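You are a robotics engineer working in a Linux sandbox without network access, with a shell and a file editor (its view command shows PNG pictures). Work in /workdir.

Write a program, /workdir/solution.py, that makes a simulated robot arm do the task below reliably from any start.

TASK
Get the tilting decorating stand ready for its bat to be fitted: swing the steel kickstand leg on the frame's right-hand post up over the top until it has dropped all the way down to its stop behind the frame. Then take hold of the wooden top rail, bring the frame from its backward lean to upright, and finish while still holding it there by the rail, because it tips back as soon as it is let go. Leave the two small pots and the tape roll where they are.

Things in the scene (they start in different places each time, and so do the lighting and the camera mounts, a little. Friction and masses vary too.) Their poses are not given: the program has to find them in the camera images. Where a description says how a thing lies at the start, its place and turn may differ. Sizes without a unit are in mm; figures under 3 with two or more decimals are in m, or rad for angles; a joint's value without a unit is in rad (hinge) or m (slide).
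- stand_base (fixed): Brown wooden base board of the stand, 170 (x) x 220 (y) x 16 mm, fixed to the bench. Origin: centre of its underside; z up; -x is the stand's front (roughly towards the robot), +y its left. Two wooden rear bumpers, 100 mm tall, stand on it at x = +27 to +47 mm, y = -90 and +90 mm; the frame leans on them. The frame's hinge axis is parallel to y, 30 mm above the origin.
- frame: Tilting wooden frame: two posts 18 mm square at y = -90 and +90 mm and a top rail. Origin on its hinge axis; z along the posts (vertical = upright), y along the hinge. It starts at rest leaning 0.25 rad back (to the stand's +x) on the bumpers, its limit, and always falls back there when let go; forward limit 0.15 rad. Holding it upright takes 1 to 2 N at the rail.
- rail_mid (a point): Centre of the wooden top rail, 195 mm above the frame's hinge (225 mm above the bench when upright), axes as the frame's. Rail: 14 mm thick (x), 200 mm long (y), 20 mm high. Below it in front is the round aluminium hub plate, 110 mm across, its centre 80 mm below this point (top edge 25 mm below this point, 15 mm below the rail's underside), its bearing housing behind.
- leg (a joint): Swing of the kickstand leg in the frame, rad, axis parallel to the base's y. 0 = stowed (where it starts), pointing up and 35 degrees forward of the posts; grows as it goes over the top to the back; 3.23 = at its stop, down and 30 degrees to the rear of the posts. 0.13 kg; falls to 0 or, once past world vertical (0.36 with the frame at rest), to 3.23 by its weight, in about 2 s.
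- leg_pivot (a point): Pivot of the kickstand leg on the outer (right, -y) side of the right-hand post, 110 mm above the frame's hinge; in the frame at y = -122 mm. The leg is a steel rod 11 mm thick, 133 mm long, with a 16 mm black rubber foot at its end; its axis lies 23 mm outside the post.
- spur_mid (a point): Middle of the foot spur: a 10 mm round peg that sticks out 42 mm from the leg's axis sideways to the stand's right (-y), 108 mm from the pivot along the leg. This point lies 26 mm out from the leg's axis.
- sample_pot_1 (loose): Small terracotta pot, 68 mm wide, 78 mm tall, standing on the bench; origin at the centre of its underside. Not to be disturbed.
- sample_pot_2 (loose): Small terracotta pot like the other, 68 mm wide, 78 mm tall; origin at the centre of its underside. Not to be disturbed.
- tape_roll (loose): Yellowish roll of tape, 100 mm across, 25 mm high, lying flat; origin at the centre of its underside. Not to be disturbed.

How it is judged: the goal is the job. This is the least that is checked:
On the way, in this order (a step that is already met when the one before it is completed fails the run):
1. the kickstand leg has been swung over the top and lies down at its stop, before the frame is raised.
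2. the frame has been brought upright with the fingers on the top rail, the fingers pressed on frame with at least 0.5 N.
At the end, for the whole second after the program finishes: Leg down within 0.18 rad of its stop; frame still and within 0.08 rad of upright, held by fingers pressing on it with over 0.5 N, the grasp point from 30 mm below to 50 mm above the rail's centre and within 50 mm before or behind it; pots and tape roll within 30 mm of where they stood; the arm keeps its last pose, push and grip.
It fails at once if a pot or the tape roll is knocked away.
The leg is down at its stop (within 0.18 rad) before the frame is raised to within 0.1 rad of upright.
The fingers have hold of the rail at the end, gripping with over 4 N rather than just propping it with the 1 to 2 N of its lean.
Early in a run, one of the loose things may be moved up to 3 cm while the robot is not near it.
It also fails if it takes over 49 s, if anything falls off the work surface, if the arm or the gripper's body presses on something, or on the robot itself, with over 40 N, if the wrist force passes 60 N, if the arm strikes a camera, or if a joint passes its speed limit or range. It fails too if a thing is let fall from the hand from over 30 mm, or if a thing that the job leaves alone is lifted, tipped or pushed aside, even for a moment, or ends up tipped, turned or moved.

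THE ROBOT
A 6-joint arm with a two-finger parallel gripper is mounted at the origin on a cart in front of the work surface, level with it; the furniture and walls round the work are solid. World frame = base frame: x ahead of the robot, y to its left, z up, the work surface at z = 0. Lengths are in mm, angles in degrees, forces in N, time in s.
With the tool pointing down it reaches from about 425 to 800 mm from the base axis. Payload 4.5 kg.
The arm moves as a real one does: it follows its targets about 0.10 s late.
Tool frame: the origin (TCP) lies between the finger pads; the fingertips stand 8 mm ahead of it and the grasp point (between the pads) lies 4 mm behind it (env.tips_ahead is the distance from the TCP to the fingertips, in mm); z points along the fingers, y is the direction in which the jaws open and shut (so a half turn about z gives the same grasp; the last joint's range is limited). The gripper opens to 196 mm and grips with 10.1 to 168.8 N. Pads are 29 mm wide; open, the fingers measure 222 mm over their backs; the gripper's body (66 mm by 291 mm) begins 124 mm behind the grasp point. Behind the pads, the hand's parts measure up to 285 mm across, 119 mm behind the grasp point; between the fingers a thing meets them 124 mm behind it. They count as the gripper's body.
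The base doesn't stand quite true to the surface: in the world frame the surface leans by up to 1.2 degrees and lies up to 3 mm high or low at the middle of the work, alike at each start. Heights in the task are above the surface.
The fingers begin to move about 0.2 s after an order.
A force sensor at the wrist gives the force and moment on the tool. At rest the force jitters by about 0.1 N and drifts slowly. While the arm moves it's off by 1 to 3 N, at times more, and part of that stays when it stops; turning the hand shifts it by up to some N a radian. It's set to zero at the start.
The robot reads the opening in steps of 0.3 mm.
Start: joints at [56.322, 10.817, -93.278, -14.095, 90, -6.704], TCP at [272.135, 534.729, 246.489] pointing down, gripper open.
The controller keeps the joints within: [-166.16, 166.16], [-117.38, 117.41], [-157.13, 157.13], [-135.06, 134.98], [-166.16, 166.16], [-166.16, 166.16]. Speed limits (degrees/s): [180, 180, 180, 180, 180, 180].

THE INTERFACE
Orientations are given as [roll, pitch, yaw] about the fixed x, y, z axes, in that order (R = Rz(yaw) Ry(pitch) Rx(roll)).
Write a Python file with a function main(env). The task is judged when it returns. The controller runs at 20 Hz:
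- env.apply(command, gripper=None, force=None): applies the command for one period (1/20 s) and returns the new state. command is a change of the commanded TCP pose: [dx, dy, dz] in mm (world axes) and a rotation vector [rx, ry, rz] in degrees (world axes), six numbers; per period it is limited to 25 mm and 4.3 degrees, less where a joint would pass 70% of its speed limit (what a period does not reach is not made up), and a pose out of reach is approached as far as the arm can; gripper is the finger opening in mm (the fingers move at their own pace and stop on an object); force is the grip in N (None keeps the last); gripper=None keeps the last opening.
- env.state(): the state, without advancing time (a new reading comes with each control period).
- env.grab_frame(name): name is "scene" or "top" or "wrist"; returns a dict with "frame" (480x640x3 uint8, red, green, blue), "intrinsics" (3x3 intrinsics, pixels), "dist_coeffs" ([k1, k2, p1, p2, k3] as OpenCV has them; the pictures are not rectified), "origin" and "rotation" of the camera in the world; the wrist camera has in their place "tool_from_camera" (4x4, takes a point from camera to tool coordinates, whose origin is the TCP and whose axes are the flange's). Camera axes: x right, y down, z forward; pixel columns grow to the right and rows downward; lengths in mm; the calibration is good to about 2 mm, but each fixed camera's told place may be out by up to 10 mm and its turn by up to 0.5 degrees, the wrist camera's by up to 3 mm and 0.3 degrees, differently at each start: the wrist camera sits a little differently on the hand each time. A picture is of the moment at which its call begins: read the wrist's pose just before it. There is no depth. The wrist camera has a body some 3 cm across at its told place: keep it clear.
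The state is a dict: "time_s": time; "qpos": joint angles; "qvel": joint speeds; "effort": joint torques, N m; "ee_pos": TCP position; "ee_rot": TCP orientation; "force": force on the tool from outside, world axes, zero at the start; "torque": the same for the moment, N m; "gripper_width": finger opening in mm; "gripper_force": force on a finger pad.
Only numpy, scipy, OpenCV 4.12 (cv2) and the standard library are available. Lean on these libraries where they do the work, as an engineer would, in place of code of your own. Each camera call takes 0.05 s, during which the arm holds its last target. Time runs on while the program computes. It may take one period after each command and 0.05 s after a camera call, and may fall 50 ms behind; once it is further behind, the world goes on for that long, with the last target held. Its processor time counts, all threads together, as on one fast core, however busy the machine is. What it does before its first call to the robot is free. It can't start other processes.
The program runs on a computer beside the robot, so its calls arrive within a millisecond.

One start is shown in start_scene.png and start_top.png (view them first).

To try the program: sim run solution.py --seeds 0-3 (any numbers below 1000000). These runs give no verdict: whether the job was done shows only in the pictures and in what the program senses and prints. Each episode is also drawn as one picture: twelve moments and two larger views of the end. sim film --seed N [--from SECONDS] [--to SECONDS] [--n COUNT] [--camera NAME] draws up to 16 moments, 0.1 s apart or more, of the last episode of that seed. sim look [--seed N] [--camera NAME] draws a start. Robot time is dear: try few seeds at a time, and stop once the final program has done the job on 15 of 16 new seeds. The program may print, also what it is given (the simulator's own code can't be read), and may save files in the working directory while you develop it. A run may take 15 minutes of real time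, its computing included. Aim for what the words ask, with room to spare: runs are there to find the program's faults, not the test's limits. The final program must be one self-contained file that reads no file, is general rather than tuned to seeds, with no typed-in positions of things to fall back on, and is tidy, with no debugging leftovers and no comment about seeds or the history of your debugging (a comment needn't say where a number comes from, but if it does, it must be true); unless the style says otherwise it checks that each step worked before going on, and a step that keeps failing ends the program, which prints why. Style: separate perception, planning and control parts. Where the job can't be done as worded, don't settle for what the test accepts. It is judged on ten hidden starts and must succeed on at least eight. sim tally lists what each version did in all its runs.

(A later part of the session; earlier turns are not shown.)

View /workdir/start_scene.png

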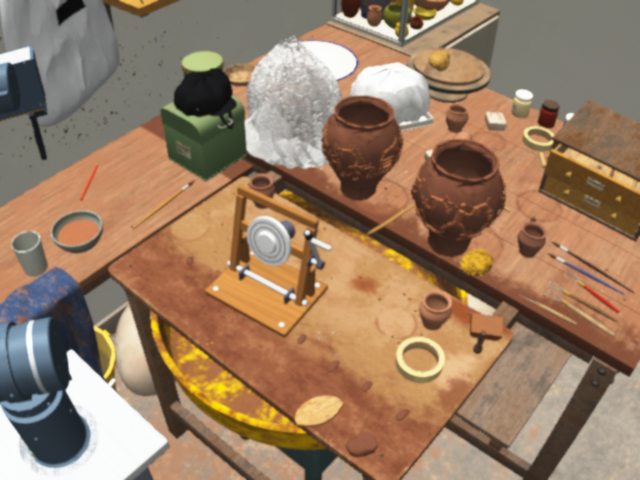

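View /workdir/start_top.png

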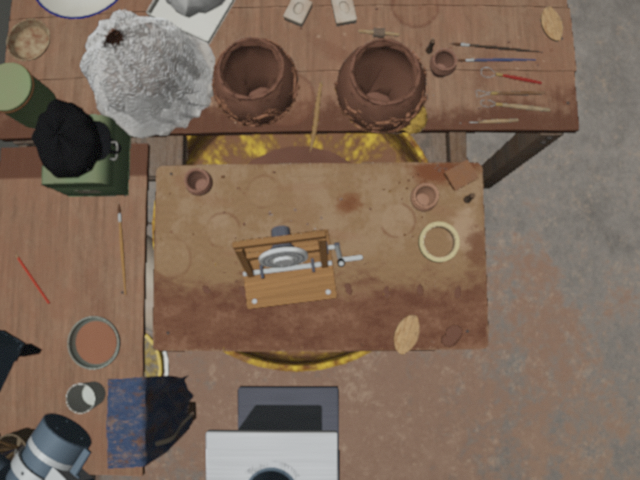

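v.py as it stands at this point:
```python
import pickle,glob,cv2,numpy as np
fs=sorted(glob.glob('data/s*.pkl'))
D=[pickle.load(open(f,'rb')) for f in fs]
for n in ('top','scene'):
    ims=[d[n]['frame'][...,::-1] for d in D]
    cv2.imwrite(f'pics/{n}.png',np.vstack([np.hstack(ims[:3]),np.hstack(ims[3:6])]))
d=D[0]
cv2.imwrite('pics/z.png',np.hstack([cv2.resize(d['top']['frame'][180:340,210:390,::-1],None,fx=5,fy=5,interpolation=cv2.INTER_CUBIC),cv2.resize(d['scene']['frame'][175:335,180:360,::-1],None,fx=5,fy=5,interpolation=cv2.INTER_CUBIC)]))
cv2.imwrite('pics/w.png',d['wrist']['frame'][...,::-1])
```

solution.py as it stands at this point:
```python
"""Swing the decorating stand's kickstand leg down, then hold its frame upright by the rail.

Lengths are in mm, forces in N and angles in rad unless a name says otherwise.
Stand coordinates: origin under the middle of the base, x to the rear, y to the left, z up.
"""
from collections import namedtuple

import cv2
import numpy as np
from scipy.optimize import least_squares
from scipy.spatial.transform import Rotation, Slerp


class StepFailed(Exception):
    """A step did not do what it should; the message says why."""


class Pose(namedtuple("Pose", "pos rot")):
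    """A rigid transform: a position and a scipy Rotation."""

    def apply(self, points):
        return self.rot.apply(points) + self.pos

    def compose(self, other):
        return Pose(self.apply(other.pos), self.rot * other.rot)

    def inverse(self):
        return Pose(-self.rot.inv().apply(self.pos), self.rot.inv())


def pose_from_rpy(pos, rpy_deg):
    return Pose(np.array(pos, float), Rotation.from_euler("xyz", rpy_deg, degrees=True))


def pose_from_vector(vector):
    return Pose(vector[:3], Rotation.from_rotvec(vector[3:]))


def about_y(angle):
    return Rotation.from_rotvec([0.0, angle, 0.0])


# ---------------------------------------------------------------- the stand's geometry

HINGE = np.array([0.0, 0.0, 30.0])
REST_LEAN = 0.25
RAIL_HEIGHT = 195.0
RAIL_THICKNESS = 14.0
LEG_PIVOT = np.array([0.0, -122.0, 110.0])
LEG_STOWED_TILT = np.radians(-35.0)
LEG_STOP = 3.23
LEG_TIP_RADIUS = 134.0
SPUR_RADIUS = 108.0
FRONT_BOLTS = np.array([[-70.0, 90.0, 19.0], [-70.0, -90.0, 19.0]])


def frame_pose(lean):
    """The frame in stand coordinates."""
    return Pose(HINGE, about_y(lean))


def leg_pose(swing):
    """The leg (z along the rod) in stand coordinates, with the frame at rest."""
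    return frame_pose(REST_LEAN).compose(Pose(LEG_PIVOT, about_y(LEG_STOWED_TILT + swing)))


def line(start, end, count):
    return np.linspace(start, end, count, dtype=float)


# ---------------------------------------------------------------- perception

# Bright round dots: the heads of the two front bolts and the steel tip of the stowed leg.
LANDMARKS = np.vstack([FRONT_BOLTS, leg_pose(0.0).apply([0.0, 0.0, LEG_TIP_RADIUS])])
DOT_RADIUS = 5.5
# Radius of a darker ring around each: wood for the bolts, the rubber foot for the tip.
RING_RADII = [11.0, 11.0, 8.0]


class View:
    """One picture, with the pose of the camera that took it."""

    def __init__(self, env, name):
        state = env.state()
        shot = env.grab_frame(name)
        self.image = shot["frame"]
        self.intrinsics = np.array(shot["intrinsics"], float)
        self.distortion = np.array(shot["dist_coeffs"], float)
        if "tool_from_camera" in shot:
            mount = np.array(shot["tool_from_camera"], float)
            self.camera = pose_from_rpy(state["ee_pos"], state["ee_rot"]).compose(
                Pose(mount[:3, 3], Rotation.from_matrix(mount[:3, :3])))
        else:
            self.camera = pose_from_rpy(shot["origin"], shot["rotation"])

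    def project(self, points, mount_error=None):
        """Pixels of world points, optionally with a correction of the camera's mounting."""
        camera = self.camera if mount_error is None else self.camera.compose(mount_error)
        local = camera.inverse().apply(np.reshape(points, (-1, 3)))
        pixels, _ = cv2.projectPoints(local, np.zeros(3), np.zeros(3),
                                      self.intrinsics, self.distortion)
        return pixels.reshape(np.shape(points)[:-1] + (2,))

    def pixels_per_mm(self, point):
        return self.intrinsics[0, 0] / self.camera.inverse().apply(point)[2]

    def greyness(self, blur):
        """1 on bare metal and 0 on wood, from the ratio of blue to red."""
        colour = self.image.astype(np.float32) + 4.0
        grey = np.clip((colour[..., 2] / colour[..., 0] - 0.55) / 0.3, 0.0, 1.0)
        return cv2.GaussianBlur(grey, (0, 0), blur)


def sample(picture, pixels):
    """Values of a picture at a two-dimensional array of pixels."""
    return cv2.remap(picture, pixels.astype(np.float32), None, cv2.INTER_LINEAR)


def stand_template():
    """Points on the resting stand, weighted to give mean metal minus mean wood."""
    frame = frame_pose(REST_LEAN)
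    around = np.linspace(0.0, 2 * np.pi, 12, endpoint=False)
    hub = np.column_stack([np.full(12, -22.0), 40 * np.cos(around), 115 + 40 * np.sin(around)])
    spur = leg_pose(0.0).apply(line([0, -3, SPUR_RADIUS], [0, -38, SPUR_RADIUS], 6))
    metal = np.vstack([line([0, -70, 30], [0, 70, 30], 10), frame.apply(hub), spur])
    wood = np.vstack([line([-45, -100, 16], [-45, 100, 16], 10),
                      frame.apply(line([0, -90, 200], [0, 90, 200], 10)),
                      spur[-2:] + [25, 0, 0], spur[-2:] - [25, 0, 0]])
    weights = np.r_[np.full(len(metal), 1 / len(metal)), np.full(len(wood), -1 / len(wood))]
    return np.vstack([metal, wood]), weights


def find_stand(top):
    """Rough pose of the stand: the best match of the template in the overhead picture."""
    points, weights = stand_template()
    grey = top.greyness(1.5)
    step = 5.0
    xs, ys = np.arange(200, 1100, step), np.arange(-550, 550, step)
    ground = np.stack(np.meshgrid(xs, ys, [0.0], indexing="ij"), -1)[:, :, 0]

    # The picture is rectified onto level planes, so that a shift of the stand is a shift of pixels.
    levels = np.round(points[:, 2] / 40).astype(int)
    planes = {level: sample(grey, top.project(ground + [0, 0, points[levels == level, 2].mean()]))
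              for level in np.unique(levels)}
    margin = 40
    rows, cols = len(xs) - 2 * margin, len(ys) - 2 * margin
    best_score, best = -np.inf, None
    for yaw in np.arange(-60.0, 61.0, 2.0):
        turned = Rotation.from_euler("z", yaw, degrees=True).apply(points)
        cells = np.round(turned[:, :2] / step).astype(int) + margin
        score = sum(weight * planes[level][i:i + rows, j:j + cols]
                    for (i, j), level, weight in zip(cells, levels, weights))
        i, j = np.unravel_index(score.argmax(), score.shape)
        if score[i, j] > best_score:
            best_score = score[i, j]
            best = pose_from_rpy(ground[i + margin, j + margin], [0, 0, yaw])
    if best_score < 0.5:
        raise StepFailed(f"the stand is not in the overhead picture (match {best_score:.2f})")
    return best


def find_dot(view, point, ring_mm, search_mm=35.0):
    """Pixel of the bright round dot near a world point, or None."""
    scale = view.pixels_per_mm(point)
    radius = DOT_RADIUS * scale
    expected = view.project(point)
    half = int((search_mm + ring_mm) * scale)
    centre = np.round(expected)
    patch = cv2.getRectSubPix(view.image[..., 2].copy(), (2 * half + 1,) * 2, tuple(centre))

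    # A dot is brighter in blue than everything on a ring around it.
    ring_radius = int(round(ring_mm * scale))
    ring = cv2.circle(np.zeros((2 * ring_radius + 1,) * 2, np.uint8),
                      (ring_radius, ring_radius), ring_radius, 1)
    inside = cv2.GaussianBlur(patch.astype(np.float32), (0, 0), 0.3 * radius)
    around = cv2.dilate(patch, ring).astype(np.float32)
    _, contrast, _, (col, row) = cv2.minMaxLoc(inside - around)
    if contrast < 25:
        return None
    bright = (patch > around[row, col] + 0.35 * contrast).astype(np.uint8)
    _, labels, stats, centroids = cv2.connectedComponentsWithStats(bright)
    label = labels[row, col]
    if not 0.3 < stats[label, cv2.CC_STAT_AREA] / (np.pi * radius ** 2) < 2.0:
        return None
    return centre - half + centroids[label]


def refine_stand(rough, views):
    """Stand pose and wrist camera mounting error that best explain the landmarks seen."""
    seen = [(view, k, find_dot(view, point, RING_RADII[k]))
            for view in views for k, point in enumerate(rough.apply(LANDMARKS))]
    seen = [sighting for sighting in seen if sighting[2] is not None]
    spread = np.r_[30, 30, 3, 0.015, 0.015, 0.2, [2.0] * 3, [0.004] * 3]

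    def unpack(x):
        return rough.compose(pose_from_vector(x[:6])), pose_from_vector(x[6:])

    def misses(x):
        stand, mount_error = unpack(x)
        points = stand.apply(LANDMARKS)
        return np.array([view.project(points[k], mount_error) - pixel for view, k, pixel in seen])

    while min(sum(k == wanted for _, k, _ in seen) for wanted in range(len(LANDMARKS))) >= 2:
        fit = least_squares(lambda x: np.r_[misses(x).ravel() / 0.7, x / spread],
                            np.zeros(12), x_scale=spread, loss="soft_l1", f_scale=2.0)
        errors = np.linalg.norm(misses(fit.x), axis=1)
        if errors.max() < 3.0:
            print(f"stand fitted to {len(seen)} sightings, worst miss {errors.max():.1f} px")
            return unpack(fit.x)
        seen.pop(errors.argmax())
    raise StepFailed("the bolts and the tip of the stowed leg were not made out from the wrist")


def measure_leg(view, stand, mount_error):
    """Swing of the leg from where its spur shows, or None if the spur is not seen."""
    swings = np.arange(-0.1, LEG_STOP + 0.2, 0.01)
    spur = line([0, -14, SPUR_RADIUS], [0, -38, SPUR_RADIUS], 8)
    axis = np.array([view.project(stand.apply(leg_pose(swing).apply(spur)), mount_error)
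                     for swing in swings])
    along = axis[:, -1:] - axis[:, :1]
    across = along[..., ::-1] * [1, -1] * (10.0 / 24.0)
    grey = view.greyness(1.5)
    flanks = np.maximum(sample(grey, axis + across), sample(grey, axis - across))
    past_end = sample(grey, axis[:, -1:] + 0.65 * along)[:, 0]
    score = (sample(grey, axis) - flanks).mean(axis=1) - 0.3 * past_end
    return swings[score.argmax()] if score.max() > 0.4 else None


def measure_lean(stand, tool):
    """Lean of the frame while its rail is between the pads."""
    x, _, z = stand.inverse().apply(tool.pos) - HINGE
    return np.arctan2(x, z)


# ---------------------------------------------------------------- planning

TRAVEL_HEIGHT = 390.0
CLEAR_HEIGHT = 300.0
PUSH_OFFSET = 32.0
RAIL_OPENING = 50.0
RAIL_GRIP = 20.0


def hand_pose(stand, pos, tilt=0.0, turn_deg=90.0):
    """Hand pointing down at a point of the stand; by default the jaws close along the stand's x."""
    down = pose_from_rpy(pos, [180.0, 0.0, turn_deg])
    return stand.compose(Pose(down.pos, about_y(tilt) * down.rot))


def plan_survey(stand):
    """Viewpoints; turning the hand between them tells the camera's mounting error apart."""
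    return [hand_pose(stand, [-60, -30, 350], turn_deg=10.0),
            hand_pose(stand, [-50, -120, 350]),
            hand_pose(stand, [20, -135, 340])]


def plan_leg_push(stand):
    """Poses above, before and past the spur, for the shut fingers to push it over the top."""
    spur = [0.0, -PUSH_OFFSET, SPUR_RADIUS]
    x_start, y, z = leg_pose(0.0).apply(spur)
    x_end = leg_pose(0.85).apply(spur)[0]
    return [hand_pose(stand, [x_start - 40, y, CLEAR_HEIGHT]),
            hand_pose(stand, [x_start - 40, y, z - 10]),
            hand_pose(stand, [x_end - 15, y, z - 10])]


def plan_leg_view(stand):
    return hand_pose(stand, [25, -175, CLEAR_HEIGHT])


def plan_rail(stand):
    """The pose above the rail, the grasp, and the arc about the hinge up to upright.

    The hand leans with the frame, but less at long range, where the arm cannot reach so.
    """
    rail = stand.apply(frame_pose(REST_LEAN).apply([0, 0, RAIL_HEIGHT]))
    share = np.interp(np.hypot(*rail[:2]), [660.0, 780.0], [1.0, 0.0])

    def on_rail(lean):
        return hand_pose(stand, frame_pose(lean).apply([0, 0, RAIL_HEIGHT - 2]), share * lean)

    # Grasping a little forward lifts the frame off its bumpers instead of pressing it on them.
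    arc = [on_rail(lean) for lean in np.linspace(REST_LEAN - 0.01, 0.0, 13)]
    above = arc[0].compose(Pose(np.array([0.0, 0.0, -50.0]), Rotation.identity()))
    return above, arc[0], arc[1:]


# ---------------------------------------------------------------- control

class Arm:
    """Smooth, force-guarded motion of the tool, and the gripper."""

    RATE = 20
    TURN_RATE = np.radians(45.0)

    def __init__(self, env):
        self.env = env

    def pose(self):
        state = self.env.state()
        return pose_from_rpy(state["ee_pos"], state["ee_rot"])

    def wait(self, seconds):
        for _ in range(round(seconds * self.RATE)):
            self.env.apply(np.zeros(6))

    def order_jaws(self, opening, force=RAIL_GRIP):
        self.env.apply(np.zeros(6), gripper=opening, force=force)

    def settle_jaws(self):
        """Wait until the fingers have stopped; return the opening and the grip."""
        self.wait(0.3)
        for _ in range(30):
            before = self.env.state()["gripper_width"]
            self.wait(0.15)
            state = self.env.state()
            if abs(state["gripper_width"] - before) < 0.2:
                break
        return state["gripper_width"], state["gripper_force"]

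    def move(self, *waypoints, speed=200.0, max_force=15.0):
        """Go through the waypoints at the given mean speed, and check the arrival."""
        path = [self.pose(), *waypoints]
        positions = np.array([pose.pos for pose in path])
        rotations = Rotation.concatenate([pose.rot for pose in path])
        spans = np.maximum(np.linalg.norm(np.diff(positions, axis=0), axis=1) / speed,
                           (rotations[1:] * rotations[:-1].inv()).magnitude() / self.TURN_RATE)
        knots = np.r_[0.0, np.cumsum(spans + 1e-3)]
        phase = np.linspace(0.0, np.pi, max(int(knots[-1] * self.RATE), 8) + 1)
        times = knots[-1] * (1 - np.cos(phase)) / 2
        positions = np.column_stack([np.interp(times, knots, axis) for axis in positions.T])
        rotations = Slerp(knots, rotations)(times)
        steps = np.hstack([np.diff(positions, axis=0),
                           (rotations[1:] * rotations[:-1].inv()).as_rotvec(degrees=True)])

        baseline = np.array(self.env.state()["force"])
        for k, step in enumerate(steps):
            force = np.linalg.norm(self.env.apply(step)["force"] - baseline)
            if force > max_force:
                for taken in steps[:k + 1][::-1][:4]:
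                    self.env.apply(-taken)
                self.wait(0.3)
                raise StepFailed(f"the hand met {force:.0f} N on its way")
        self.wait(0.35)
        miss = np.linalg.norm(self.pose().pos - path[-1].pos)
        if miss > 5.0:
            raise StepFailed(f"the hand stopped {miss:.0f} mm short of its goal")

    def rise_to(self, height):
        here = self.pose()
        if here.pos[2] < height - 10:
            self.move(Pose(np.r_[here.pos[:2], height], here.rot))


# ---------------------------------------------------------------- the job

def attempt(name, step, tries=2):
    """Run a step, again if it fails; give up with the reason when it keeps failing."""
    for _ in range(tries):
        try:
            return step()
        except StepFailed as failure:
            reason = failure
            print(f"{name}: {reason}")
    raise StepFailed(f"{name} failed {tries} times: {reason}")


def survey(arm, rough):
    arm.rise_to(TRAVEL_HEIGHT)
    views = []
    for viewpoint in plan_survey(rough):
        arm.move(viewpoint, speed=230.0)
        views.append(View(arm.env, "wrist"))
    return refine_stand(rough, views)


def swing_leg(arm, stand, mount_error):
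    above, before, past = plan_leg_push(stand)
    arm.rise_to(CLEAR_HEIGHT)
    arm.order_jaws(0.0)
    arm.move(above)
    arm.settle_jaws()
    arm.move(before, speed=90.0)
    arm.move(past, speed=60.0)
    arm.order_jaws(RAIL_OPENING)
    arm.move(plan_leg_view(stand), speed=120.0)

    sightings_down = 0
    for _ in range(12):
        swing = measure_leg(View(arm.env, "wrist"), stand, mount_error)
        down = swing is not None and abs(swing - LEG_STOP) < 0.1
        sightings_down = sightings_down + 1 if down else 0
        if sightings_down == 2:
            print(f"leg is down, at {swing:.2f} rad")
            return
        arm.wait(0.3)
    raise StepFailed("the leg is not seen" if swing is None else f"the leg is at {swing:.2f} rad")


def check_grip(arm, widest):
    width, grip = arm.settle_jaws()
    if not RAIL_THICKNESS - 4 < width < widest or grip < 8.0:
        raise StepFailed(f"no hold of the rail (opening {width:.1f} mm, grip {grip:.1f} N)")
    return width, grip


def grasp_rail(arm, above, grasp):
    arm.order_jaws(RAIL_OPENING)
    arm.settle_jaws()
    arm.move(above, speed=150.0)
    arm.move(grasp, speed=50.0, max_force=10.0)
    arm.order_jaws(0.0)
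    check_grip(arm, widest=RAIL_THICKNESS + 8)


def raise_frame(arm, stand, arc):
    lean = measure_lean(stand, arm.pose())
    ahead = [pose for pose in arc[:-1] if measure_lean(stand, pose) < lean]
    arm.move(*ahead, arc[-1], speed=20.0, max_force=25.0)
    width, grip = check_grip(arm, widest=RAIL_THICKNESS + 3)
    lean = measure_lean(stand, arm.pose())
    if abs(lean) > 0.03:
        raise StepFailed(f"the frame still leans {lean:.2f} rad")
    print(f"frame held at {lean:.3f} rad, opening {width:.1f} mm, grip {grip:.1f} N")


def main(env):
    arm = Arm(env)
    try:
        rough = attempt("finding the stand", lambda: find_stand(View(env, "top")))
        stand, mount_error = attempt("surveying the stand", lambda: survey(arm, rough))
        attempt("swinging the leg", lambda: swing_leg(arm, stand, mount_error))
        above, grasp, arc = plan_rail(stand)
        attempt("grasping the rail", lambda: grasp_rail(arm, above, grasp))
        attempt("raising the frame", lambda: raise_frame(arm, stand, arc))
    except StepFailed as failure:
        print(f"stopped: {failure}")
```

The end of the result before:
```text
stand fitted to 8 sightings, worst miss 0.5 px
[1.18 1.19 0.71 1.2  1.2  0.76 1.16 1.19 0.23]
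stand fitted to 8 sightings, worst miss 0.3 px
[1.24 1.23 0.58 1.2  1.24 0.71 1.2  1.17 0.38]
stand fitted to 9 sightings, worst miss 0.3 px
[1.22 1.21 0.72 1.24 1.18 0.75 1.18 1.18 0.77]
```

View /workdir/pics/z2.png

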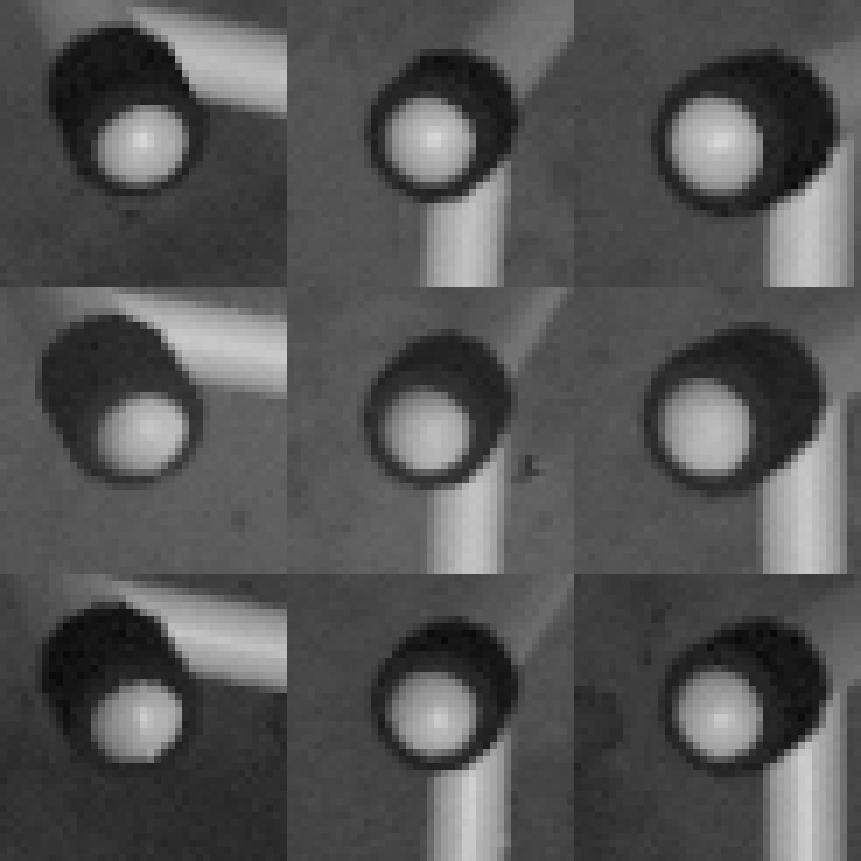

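```bash
cd /workdir; python3 - <<'E'
s=open('solution.py').read()
def R(a,b):
    global s
    assert s.count(a)==1,a
    s=s.replace(a,b)
R("    # A dot is brighter in blue than everything on a ring around it.\n","    # A dot is brighter in blue than everything on a ring around it; nearer ones are preferred.\n")
R("    _, contrast, _, (col, row) = cv2.minMaxLoc(inside - around)\n","""    nearness = cv2.getGaussianKernel(2 * half + 1, 0.8 * search_mm * scale)
    _, _, _, (col, row) = cv2.minMaxLoc((inside - around) * (nearness @ nearness.T))
    contrast = inside[row, col] - around[row, col]
""")
R("if not 0.3 < stats","if not 0.4 < stats")
R("""    expected = view.project(point)
""","")
R("centre = np.round(expected)","centre = np.round(view.project(point))")
open('solution.py','w').write(s)
E
python3 off3.py | grep -v rough | cut -c1-190
```

```text
stand fitted to 9 sightings, worst miss 0.6 px
data/run_474_83.pkl ['top 0.93', 140, 138, 126, 132, 130, 113, 136, 134, 137, 'leg -0.00 score 0.97 other 0.01', 'leg 3.24 score 0.93 other 0.10'] [0.76 1.3 ] 
stand fitted to 9 sightings, worst miss 0.5 px
data/run_509_102.pkl ['top 0.92', 158, 163, 137, 155, 162, 108, 159, 163, 153, 'leg -0.00 score 0.96 other 0.02', 'leg 3.24 score 0.89 other 0.09'] [0.7  1.31] 
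stand fitted to 9 sightings, worst miss 0.5 px
data/run_530_-63.pkl ['top 0.94', 143, 134, 133, 137, 127, 119, 132, 124, 126, 'leg 0.01 score 0.97 other 0.01', 'leg 3.24 score 0.92 other 0.07'] [0.66 1.24] 
stand fitted to 9 sightings, worst miss 0.5 px
data/run_534_-26.pkl ['top 0.96', 158, 154, 151, 157, 148, 134, 153, 150, 155, 'leg -0.01 score 0.98 other 0.00', 'leg 3.24 score 0.93 other 0.07'] [0.7  1.29] 
stand fitted to 9 sightings, worst miss 0.5 px
data/run_549_-54.pkl ['top 0.92', 151, 146, 152, 151, 148, 124, 151, 146, 159, 'leg -0.00 score 0.96 other -0.01', 'leg 3.24 score 0.82 other 0.06'] [0.76 1.31] 
stand fitted to 9 sightings, worst miss 0.5 px
data/run_555_56.pkl ['top 0.90', 129, 129, 75, 129, 130, 69, 122, 126, 91, 'leg -0.00 score 0.97 other 0.01', 'leg 3.24 score 0.95 other 0.09'] [0.58 1.24] 
stand fitted to 9 sightings, worst miss 0.6 px
data/run_573_-65.pkl ['top 0.88', 152, 149, 118, 153, 151, 90, 153, 151, 126, 'leg -0.01 score 0.81 other 0.01', 'leg 3.24 score 0.86 other 0.02'] [0.68 1.32] 
stand fitted to 9 sightings, worst miss 0.4 px
data/run_604_-121.pkl ['top 0.90', 130, 146, 105, 135, 149, 78, 133, 148, 101, 'leg 0.01 score 0.96 other 0.01', 'leg 3.24 score 0.94 other 0.05'] [0.72 1.24] 
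stand fitted to 9 sightings, worst miss 0.6 px
data/run_672_-24.pkl ['top 0.89', 146, 123, 106, 153, 135, 89, 154, 142, 115, 'leg 0.01 score 0.99 other 0.00', 'leg 3.24 score 0.91 other 0.09'] [0.71 1.2 ]
```

```bash
cd /workdir; sim run solution.py --seeds 100-115 > final.txt; grep -v drawn final.txt | sed 's/(forces.*limit)//' | grep -v printed; python3 - <<'E'
import re,cv2,numpy as np
fs=re.findall(r'picture: (\S+)',open('final.txt').read())
ims=[cv2.imread(f) for f in fs]
T=[np.vstack([np.hstack([cv2.resize(i[30:200,70:240],(240,240)),cv2.resize(i[480:650,970:1140],(240,240))]),cv2.resize(i[675:,:],(480,180),interpolation=cv2.INTER_AREA)]) for i in ims]
cv2.imwrite('pics/z.png',np.vstack([np.hstack(T[k:k+4]) for k in range(0,16,4)]))
E
sim tally
```

View /workdir/pics/z.png

```text
seed 100: ran (21.84 s, 0.09 s of it while the program computed)
  peaks : {'wrist_N': 5.87, 'joint_speed': 0.45}
    stand fitted to 9 sightings, worst miss 0.6 px
    leg is down, at 3.24 rad
    frame held at 0.000 rad, opening 13.9 mm, grip 20.0 N
seed 101: ran (22.12 s, 0.07 s of it while the program computed)
  peaks : {'wrist_N': 6.68, 'joint_speed': 0.44}
    stand fitted to 9 sightings, worst miss 0.5 px
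    leg is down, at 3.24 rad
    frame held at 0.000 rad, opening 13.9 mm, grip 20.0 N
seed 102: ran (22.11 s, 0.11 s of it while the program computed)
  peaks : {'wrist_N': 6.15, 'joint_speed': 0.44}
    stand fitted to 9 sightings, worst miss 0.4 px
    leg is down, at 3.25 rad
    frame held at -0.000 rad, opening 13.9 mm, grip 19.9 N
seed 103: ran (22.42 s, 0.12 s of it while the program computed)
  peaks : {'wrist_N': 7.42, 'joint_speed': 0.43}
    stand fitted to 9 sightings, worst miss 0.4 px
    leg is down, at 3.24 rad
    frame held at -0.001 rad, opening 13.9 mm, grip 20.0 N
seed 104: ran (21.43 s, 0.08 s of it while the program computed)
  peaks : {'wrist_N': 6.37, 'joint_speed': 0.46}
    stand fitted to 9 sightings, worst miss 0.6 px
    leg is down, at 3.24 rad
    frame held at -0.000 rad, opening 13.9 mm, grip 20.0 N
seed 105: ran (21.4 s, 0.1 s of it while the program computed)
  peaks : {'wrist_N': 6.12, 'joint_speed': 0.44}
    stand fitted to 9 sightings, worst miss 0.7 px
    leg is down, at 3.24 rad
    frame held at 0.000 rad, opening 13.9 mm, grip 20.0 N
seed 106: ran (22.36 s, 0.06 s of it while the program computed)
  peaks : {'wrist_N': 5.74, 'joint_speed': 0.44}
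    stand fitted to 9 sightings, worst miss 0.4 px
    leg is down, at 3.24 rad
    frame held at 0.000 rad, opening 13.9 mm, grip 20.0 N
seed 107: ran (22.22 s, 0.07 s of it while the program computed)
  peaks : {'wrist_N': 6.88, 'joint_speed': 0.43}
    stand fitted to 9 sightings, worst miss 0.4 px
    leg is down, at 3.24 rad
    frame held at -0.000 rad, opening 13.9 mm, grip 19.9 N
seed 108: ran (21.81 s, 0.06 s of it while the program computed)
  peaks : {'wrist_N': 6.68, 'joint_speed': 0.44}
    stand fitted to 9 sightings, worst miss 0.5 px
    leg is down, at 3.24 rad
    frame held at 0.000 rad, opening 13.9 mm, grip 19.9 N
seed 109: ran (21.41 s, 0.06 s of it while the program computed)
  peaks : {'wrist_N': 6.84, 'joint_speed': 0.46}
    stand fitted to 9 sightings, worst miss 0.5 px
    leg is down, at 3.24 rad
    frame held at 0.000 rad, opening 13.9 mm, grip 20.0 N
seed 110: ran (22.46 s, 0.06 s of it while the program computed)
  peaks : {'wrist_N': 7.14, 'joint_speed': 0.43}
    stand fitted to 9 sightings, worst miss 0.6 px
    leg is down, at 3.24 rad
    frame held at -0.001 rad, opening 13.9 mm, grip 19.9 N
seed 111: ran (21.86 s, 0.06 s of it while the program computed)
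  peaks : {'wrist_N': 6.95, 'joint_speed': 0.44}
    stand fitted to 9 sightings, worst miss 0.4 px
    leg is down, at 3.25 rad
    frame held at -0.001 rad, opening 13.9 mm, grip 20.0 N
seed 112: ran (21.66 s, 0.06 s of it while the program computed)
  peaks : {'wrist_N': 6.89, 'joint_speed': 0.46}
    stand fitted to 9 sightings, worst miss 0.5 px
    leg is down, at 3.25 rad
    frame held at -0.001 rad, opening 13.9 mm, grip 20.0 N
seed 113: ran (22.32 s, 0.12 s of it while the program computed)
  peaks : {'wrist_N': 6.6, 'joint_speed': 0.44}
    stand fitted to 9 sightings, worst miss 0.4 px
    leg is down, at 3.24 rad
    frame held at 0.000 rad, opening 13.9 mm, grip 20.0 N
seed 114: ran (22.75 s, 0.1 s of it while the program computed)
  peaks : {'wrist_N': 8.44, 'joint_speed': 0.42}
    stand fitted to 9 sightings, worst miss 0.4 px
    leg is down, at 3.24 rad
    frame held at -0.000 rad, opening 13.9 mm, grip 20.0 N
seed 115: ran (21.93 s, 0.08 s of it while the program computed)
  peaks : {'wrist_N': 6.75, 'joint_speed': 0.43}
    stand fitted to 9 sightings, worst miss 0.4 px
    leg is down, at 3.24 rad
    frame held at 0.000 rad, opening 13.9 mm, grip 19.9 N
16 run
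version 1, cap.py: 6 runs, on seeds 0-5; peak wrist force 0 N, highest fall 0 mm, largest shift of a thing to be left alone 0 mm
version 2, cap2.py: 1 runs, on seeds 2; peak wrist force 2 N, highest fall 0 mm, largest shift of a thing to be left alone 0 mm
version 3, cap.py: 20 runs, on seeds 6-25; peak wrist force 0 N, highest fall 0 mm, largest shift of a thing to be left alone 0 mm
version 4, dbg.py: 3 runs, on seeds 0-2; peak wrist force 7 N, highest fall 0 mm, largest shift of a thing to be left alone 0 mm
version 5, dbg.py: 6 runs, on seeds 6-11; peak wrist force 7 N, highest fall 0 mm, largest shift of a thing to be left alone 0 mm
version 6, solution.py as it stands: 16 runs, on seeds 100-115; peak wrist force 8 N, highest fall 0 mm, largest shift of a thing to be left alone 0 mm
```

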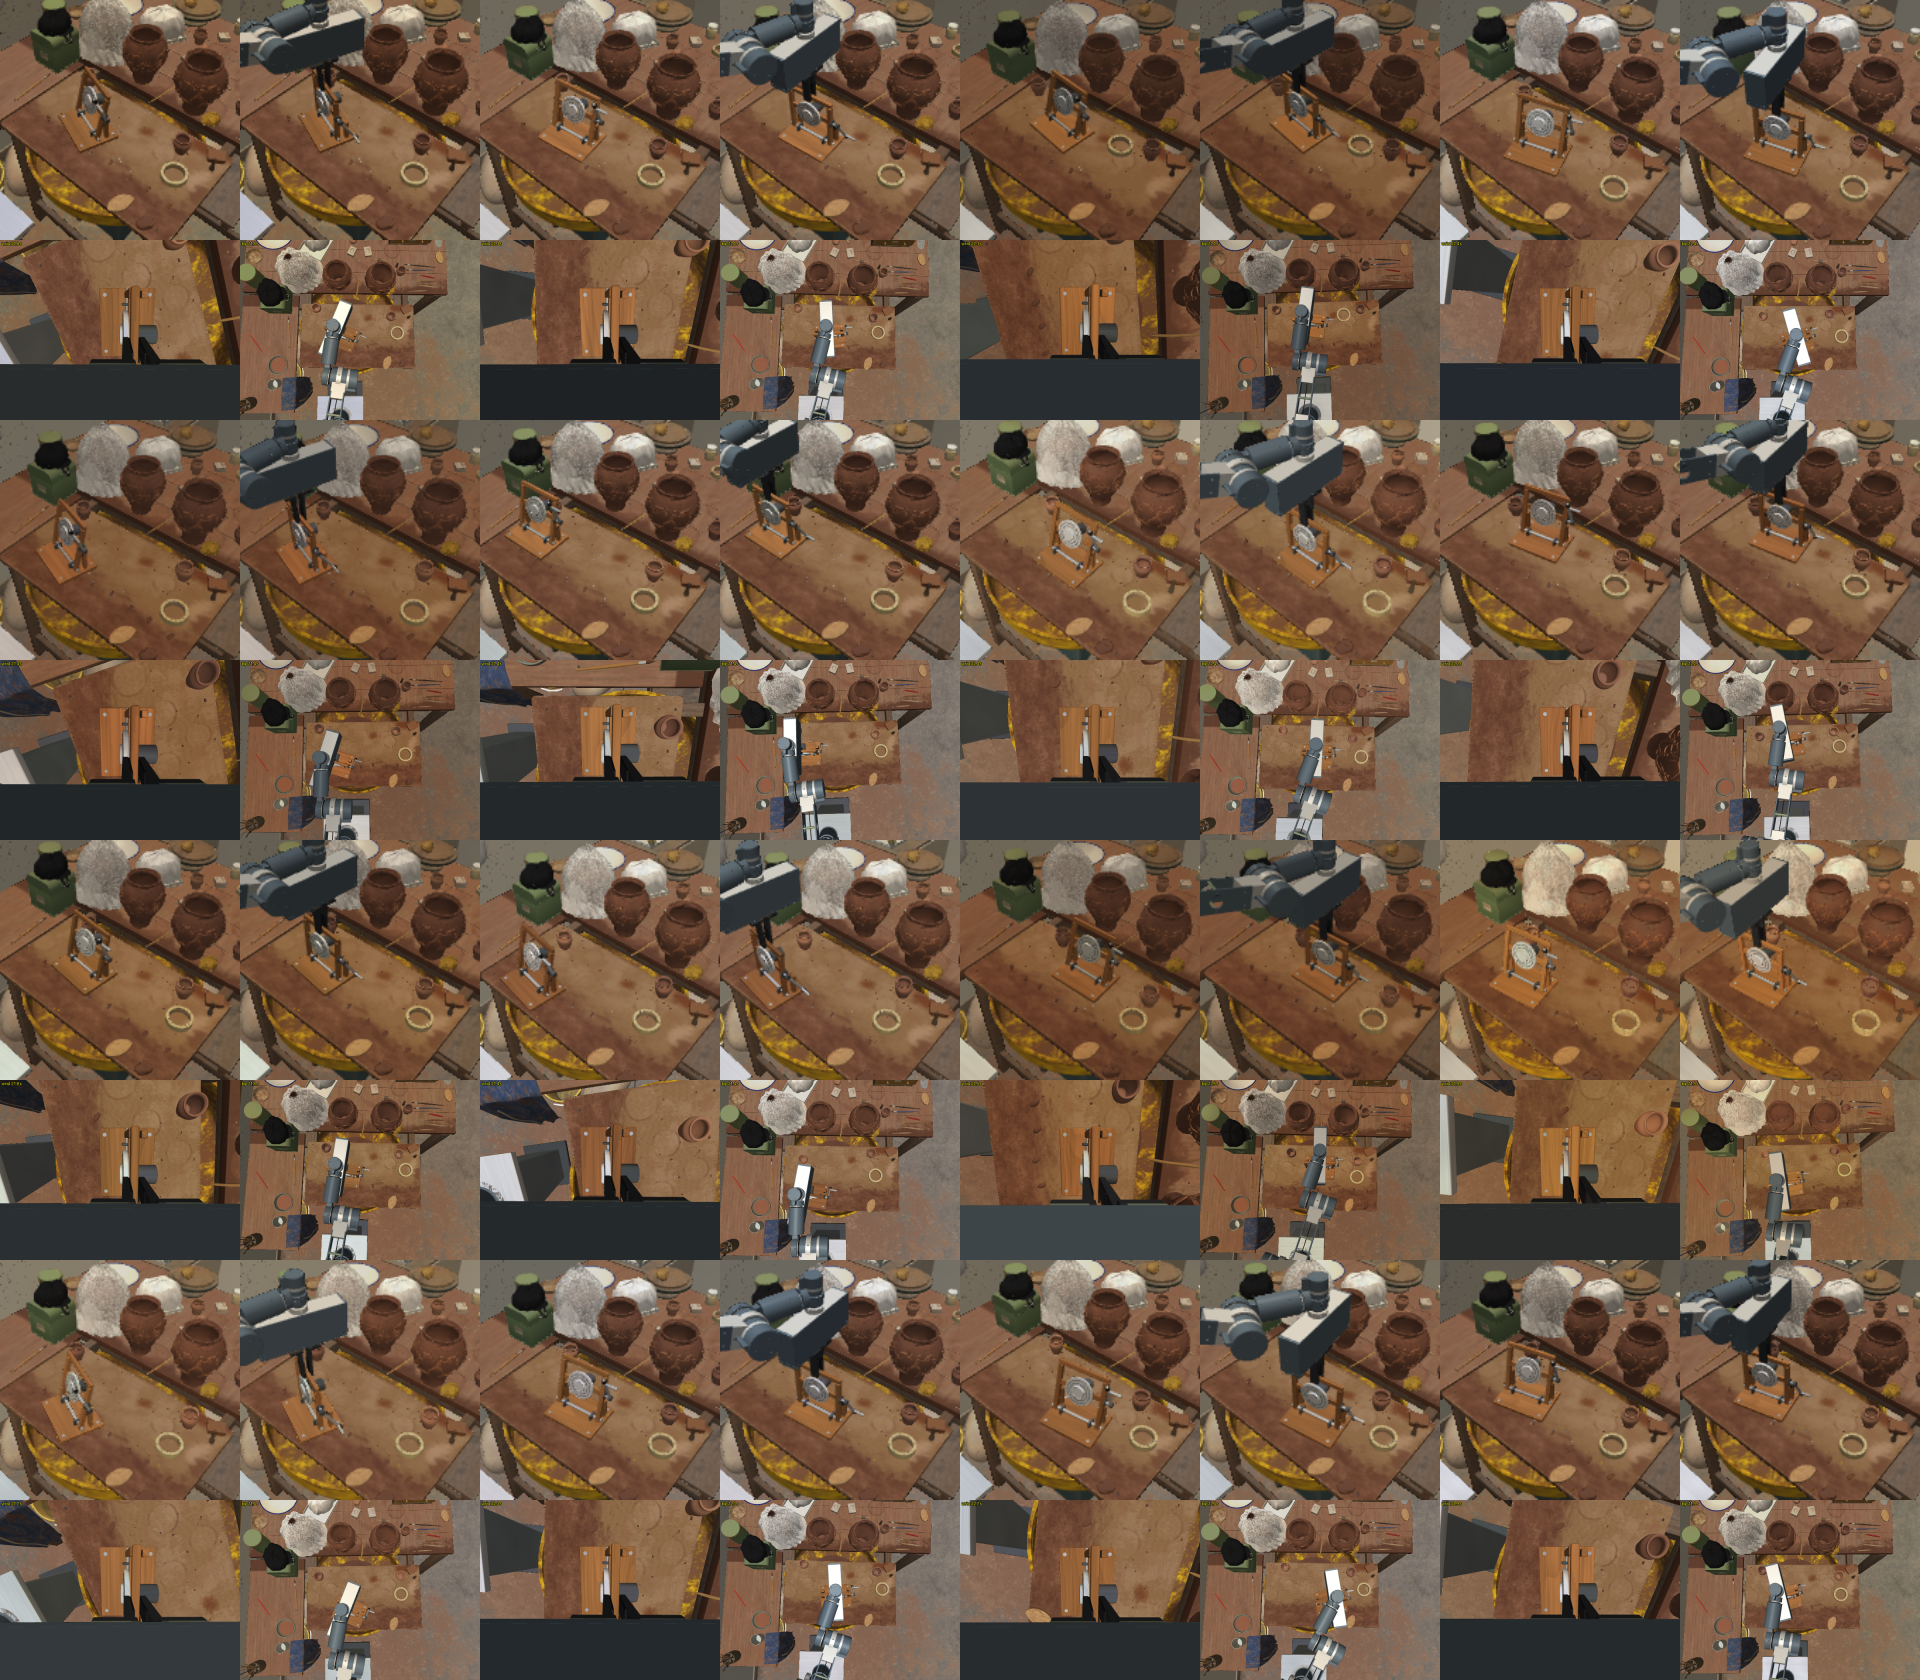

